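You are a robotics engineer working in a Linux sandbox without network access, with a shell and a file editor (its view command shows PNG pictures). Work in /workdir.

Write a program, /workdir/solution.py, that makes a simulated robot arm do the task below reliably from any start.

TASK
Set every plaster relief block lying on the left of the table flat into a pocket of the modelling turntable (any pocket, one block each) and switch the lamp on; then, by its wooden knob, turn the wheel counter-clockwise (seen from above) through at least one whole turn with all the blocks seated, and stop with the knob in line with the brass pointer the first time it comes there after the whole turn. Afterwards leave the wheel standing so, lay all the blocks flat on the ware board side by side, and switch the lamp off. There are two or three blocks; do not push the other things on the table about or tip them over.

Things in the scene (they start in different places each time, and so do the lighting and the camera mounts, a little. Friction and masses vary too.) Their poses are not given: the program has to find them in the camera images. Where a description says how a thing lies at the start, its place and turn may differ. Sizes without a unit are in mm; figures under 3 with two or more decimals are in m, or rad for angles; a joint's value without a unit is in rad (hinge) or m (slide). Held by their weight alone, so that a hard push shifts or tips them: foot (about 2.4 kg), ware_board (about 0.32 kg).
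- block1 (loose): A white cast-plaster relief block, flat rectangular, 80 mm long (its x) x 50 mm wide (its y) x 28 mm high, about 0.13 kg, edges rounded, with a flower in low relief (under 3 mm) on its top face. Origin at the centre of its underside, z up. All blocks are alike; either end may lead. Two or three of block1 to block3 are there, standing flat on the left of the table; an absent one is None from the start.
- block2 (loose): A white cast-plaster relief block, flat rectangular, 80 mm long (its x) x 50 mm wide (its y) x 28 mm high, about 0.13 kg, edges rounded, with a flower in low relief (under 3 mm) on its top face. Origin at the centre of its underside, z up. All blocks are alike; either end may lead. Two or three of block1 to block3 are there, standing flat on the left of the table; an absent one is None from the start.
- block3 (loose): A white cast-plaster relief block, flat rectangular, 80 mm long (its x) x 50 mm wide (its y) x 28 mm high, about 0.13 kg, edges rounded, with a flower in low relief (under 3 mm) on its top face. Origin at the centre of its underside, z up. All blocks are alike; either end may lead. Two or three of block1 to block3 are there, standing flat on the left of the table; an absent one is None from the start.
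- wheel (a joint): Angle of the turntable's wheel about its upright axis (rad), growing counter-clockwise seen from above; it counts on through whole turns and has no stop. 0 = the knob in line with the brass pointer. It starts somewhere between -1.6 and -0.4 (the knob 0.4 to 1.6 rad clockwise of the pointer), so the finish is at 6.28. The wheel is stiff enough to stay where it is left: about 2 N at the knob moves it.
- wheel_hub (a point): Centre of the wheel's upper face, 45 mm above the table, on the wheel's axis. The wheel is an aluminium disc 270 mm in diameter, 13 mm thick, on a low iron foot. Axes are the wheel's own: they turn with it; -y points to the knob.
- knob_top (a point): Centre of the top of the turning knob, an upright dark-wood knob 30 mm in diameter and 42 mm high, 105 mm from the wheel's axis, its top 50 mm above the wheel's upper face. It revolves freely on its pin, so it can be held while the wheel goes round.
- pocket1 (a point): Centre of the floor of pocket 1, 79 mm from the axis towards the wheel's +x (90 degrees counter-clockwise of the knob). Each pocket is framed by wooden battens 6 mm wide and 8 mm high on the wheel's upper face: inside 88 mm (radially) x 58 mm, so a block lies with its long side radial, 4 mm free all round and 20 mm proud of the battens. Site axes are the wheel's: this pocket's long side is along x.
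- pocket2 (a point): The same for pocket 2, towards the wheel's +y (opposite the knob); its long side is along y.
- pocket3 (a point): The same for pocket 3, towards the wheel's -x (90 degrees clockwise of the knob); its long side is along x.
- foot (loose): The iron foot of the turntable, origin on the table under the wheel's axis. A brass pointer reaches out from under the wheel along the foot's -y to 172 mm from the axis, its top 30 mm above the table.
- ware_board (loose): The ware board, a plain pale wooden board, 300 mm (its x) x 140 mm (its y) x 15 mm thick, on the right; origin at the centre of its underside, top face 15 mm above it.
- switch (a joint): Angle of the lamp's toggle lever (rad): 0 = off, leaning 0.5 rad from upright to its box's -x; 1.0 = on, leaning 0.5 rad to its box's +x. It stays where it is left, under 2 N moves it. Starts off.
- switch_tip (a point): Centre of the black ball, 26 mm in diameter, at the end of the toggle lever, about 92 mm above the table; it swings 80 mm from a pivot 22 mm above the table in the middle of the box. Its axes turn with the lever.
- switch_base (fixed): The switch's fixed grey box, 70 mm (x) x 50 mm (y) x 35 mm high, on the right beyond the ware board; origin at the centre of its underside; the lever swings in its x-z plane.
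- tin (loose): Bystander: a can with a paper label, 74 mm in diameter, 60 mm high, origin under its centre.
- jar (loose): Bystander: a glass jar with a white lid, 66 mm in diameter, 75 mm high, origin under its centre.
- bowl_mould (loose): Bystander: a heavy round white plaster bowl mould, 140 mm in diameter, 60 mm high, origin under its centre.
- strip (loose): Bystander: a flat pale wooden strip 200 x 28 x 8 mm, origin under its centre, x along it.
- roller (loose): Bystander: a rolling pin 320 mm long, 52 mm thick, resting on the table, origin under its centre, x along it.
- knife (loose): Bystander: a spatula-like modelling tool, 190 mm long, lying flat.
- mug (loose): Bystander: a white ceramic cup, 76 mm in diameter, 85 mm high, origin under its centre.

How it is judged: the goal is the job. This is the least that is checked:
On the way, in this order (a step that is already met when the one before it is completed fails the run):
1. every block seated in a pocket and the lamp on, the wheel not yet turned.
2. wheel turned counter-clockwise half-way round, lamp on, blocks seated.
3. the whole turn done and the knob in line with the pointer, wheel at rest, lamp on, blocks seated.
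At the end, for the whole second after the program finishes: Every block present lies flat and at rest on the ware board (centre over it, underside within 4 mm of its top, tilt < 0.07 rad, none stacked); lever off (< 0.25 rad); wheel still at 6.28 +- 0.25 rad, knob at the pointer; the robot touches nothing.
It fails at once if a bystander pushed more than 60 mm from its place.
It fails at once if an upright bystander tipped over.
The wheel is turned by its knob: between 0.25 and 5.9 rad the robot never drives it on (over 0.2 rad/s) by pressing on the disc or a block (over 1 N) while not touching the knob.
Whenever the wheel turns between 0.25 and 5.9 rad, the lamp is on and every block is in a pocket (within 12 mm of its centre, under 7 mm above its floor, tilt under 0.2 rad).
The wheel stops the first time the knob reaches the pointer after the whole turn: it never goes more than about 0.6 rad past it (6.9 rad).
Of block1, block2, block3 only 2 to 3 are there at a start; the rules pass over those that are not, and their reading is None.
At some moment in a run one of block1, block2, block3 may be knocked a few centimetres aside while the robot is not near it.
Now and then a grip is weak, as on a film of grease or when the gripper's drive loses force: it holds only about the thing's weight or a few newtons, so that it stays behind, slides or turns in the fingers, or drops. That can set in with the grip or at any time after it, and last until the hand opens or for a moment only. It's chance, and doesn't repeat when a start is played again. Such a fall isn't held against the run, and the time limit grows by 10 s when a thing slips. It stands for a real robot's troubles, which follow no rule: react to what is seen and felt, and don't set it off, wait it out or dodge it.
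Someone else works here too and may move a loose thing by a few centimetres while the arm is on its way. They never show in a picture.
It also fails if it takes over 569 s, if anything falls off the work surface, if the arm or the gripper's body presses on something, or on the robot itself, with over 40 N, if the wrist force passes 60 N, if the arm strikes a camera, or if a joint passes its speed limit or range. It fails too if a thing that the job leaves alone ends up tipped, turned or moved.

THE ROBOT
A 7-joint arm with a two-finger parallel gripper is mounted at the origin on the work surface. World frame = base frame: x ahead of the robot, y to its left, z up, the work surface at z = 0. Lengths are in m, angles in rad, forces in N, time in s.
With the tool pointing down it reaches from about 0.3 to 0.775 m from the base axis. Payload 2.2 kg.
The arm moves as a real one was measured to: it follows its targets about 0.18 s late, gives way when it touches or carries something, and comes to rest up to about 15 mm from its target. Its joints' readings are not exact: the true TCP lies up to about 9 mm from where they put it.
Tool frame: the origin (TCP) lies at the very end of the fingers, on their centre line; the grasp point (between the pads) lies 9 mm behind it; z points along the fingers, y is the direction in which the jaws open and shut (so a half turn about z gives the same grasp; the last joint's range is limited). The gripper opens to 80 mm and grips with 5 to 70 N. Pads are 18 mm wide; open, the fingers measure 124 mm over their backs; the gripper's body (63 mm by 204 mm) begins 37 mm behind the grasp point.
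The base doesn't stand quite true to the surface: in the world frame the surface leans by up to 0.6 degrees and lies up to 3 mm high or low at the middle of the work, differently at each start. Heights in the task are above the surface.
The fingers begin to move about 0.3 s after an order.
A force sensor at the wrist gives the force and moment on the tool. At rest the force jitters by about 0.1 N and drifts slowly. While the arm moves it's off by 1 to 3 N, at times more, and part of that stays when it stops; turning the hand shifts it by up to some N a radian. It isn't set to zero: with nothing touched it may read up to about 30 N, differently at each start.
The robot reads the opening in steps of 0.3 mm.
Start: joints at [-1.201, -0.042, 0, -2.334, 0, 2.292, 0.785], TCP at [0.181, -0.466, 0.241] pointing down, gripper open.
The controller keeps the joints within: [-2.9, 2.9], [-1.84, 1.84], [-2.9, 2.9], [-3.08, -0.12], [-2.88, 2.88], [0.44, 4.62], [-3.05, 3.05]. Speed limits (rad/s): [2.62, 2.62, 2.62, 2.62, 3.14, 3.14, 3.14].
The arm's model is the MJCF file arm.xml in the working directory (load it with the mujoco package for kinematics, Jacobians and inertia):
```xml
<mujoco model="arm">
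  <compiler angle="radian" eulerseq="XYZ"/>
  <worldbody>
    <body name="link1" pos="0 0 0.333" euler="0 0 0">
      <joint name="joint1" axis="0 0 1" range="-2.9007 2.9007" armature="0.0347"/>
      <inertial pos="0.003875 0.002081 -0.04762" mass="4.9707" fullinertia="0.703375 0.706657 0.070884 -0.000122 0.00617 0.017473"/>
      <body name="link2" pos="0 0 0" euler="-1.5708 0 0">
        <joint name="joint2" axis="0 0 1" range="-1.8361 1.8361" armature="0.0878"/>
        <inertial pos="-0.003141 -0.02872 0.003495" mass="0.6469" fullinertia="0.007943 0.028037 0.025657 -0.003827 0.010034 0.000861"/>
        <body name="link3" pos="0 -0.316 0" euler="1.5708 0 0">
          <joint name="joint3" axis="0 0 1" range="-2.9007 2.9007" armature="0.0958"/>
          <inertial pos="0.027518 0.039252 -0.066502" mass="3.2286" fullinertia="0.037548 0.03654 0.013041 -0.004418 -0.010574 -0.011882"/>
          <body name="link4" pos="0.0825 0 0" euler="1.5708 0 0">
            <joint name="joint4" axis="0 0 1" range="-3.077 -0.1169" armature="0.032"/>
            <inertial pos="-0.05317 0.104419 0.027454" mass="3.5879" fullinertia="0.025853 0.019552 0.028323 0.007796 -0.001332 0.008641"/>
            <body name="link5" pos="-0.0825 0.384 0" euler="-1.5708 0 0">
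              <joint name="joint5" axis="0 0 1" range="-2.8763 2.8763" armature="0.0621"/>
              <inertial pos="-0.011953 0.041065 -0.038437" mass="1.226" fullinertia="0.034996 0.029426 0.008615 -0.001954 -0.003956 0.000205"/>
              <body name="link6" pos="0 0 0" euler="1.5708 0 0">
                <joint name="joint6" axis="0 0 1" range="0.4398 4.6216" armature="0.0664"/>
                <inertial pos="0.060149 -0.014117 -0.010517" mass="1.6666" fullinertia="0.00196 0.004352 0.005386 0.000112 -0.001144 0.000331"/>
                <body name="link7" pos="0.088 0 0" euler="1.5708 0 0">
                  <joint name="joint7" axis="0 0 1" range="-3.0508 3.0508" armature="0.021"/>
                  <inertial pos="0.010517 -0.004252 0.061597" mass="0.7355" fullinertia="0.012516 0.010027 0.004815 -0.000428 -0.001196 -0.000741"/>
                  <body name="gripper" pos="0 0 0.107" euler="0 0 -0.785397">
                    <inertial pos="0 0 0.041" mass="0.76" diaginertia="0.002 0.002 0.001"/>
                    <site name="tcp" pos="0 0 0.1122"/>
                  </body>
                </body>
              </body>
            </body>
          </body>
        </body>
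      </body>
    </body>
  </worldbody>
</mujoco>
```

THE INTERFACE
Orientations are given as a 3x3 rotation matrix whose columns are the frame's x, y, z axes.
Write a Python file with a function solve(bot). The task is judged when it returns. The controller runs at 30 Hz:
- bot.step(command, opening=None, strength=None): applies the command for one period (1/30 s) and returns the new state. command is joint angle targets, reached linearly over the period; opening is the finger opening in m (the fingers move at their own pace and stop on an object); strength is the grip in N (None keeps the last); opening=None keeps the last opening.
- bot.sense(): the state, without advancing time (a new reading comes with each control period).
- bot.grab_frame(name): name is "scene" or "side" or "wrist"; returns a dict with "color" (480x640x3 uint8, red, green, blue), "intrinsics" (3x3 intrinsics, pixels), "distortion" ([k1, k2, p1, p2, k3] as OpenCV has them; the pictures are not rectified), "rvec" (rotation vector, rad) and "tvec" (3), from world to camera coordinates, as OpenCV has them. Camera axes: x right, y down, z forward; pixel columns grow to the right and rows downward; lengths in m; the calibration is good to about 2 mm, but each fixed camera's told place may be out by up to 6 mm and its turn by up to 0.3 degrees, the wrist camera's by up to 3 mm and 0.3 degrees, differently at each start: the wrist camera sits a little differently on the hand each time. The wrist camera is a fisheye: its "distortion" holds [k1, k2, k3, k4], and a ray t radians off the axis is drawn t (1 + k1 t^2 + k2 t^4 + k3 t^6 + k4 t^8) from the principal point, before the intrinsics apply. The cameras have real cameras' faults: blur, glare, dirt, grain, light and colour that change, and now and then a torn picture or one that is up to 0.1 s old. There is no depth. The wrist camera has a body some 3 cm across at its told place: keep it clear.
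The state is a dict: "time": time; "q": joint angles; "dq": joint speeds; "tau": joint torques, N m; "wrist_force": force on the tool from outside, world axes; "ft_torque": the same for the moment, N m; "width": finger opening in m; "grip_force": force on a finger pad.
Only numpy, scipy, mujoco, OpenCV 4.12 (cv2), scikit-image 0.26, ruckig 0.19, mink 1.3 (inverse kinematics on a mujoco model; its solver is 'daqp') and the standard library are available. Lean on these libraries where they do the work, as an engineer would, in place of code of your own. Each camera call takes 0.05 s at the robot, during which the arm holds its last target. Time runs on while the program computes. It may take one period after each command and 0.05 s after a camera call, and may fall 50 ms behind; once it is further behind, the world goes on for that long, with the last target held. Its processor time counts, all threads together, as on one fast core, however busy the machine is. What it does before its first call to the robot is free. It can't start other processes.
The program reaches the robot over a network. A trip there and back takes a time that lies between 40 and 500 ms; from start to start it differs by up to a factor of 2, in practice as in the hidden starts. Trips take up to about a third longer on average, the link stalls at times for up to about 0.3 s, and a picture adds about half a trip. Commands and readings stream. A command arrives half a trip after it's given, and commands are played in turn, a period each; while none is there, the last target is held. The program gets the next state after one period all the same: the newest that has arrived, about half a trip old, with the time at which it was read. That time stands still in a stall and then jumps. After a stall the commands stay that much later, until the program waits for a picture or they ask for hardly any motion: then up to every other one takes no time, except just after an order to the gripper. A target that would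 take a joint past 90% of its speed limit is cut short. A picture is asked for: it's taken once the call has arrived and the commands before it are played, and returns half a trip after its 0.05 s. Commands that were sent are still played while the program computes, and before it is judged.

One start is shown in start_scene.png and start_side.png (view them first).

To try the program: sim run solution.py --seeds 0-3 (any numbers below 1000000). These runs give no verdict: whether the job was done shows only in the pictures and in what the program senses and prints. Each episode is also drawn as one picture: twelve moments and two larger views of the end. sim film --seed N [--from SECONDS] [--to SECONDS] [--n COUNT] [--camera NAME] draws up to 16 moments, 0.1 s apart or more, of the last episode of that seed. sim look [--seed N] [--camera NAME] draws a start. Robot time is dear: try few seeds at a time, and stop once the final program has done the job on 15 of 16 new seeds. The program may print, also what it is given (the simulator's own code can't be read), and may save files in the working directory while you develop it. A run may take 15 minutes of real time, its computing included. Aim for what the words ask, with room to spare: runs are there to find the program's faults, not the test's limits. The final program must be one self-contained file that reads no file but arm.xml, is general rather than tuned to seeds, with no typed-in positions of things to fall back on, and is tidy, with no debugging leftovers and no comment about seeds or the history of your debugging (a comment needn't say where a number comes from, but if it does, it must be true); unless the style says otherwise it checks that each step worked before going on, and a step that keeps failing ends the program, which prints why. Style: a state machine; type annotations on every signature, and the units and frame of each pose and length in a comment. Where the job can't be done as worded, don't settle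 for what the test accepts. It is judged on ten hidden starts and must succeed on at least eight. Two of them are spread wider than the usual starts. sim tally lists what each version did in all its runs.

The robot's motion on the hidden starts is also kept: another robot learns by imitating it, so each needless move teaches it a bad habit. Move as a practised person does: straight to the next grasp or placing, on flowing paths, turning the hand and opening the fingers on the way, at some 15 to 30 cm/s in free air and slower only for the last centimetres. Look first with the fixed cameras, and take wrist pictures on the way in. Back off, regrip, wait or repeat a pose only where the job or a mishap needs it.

View /workdir/start_scene.png

View /workdir/start_side.png

```bash
cd /workdir; ls -la; sim --help; sim run --help; sim look --help; sim film --help; nproc; free -g; python -V
```

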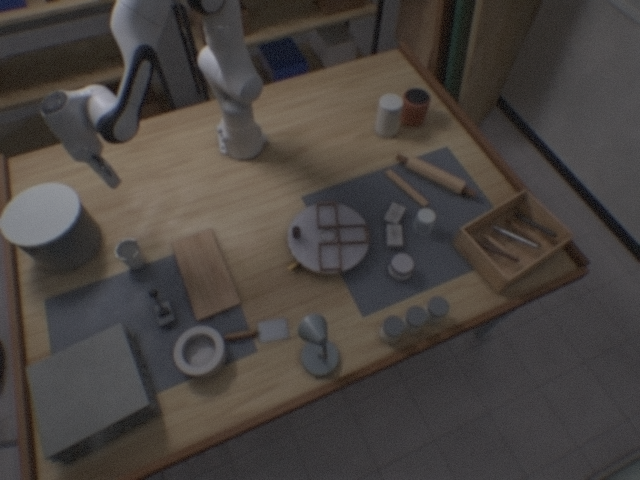

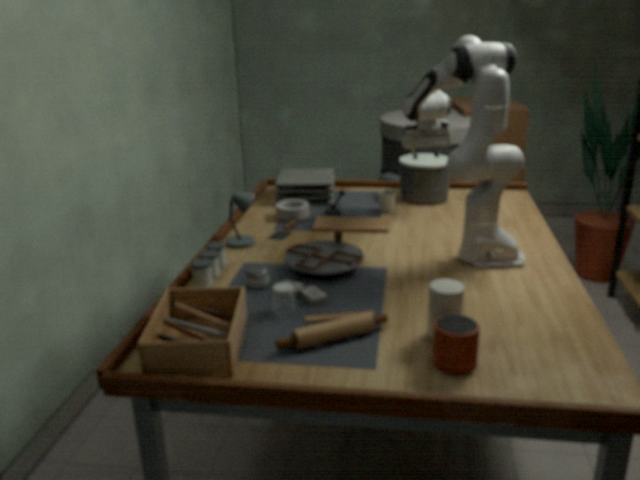

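```text
total 816
drwxr-xr-x  3 agent agent   4096 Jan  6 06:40 .
drwxr-xr-x 23 root  root    4096 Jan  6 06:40 ..
-rw-r--r--  1 agent agent   2541 Jan  1  1970 arm.xml
drwxr-xr-x  2 agent agent   4096 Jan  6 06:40 pics
-rw-r--r--  1 agent agent 444182 Jan  1  1970 start_scene.png
-rw-r--r--  1 agent agent 369690 Jan  1  1970 start_side.png
usage: sim [-h] {run,look,film,tally} ...

positional arguments:
  {run,look,film,tally}

options:
  -h, --help            show this help message and exit
usage: sim run [-h] [--seeds SEEDS] [--film] program

positional arguments:
  program

options:
  -h, --help     show this help message and exit
  --seeds SEEDS
  --film
usage: sim look [-h] [--seed SEED] [--camera CAMERA]

options:
  -h, --help       show this help message and exit
  --seed SEED
  --camera CAMERA
usage: sim film [-h] [--seed SEED] [--from START] [--to STOP] [--n N]
                [--camera CAMERA]

options:
  -h, --help       show this help message and exit
  --seed SEED
  --from START
  --to STOP
  --n N
  --camera CAMERA
4
               total        used        free      shared  buff/cache   available
Mem:               7           0           6           0           0           7
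Swap:              0           0           0
Python 3.13.15
```

```bash
cd /workdir; ls pics; for s in 1 2 3; do sim look --seed $s; done; sim look --seed 1 --camera wrist; ls pics; sim tally
```

```text
picture: /workdir/pics/look_1.png
picture: /workdir/pics/look_2.png
picture: /workdir/pics/look_3.png
picture: /workdir/pics/look_4.png
look_1.png
look_2.png
look_3.png
look_4.png
no runs yet
```

View /workdir/pics/look_1.png

View /workdir/pics/look_2.png

View /workdir/pics/look_3.png

View /workdir/pics/look_4.png

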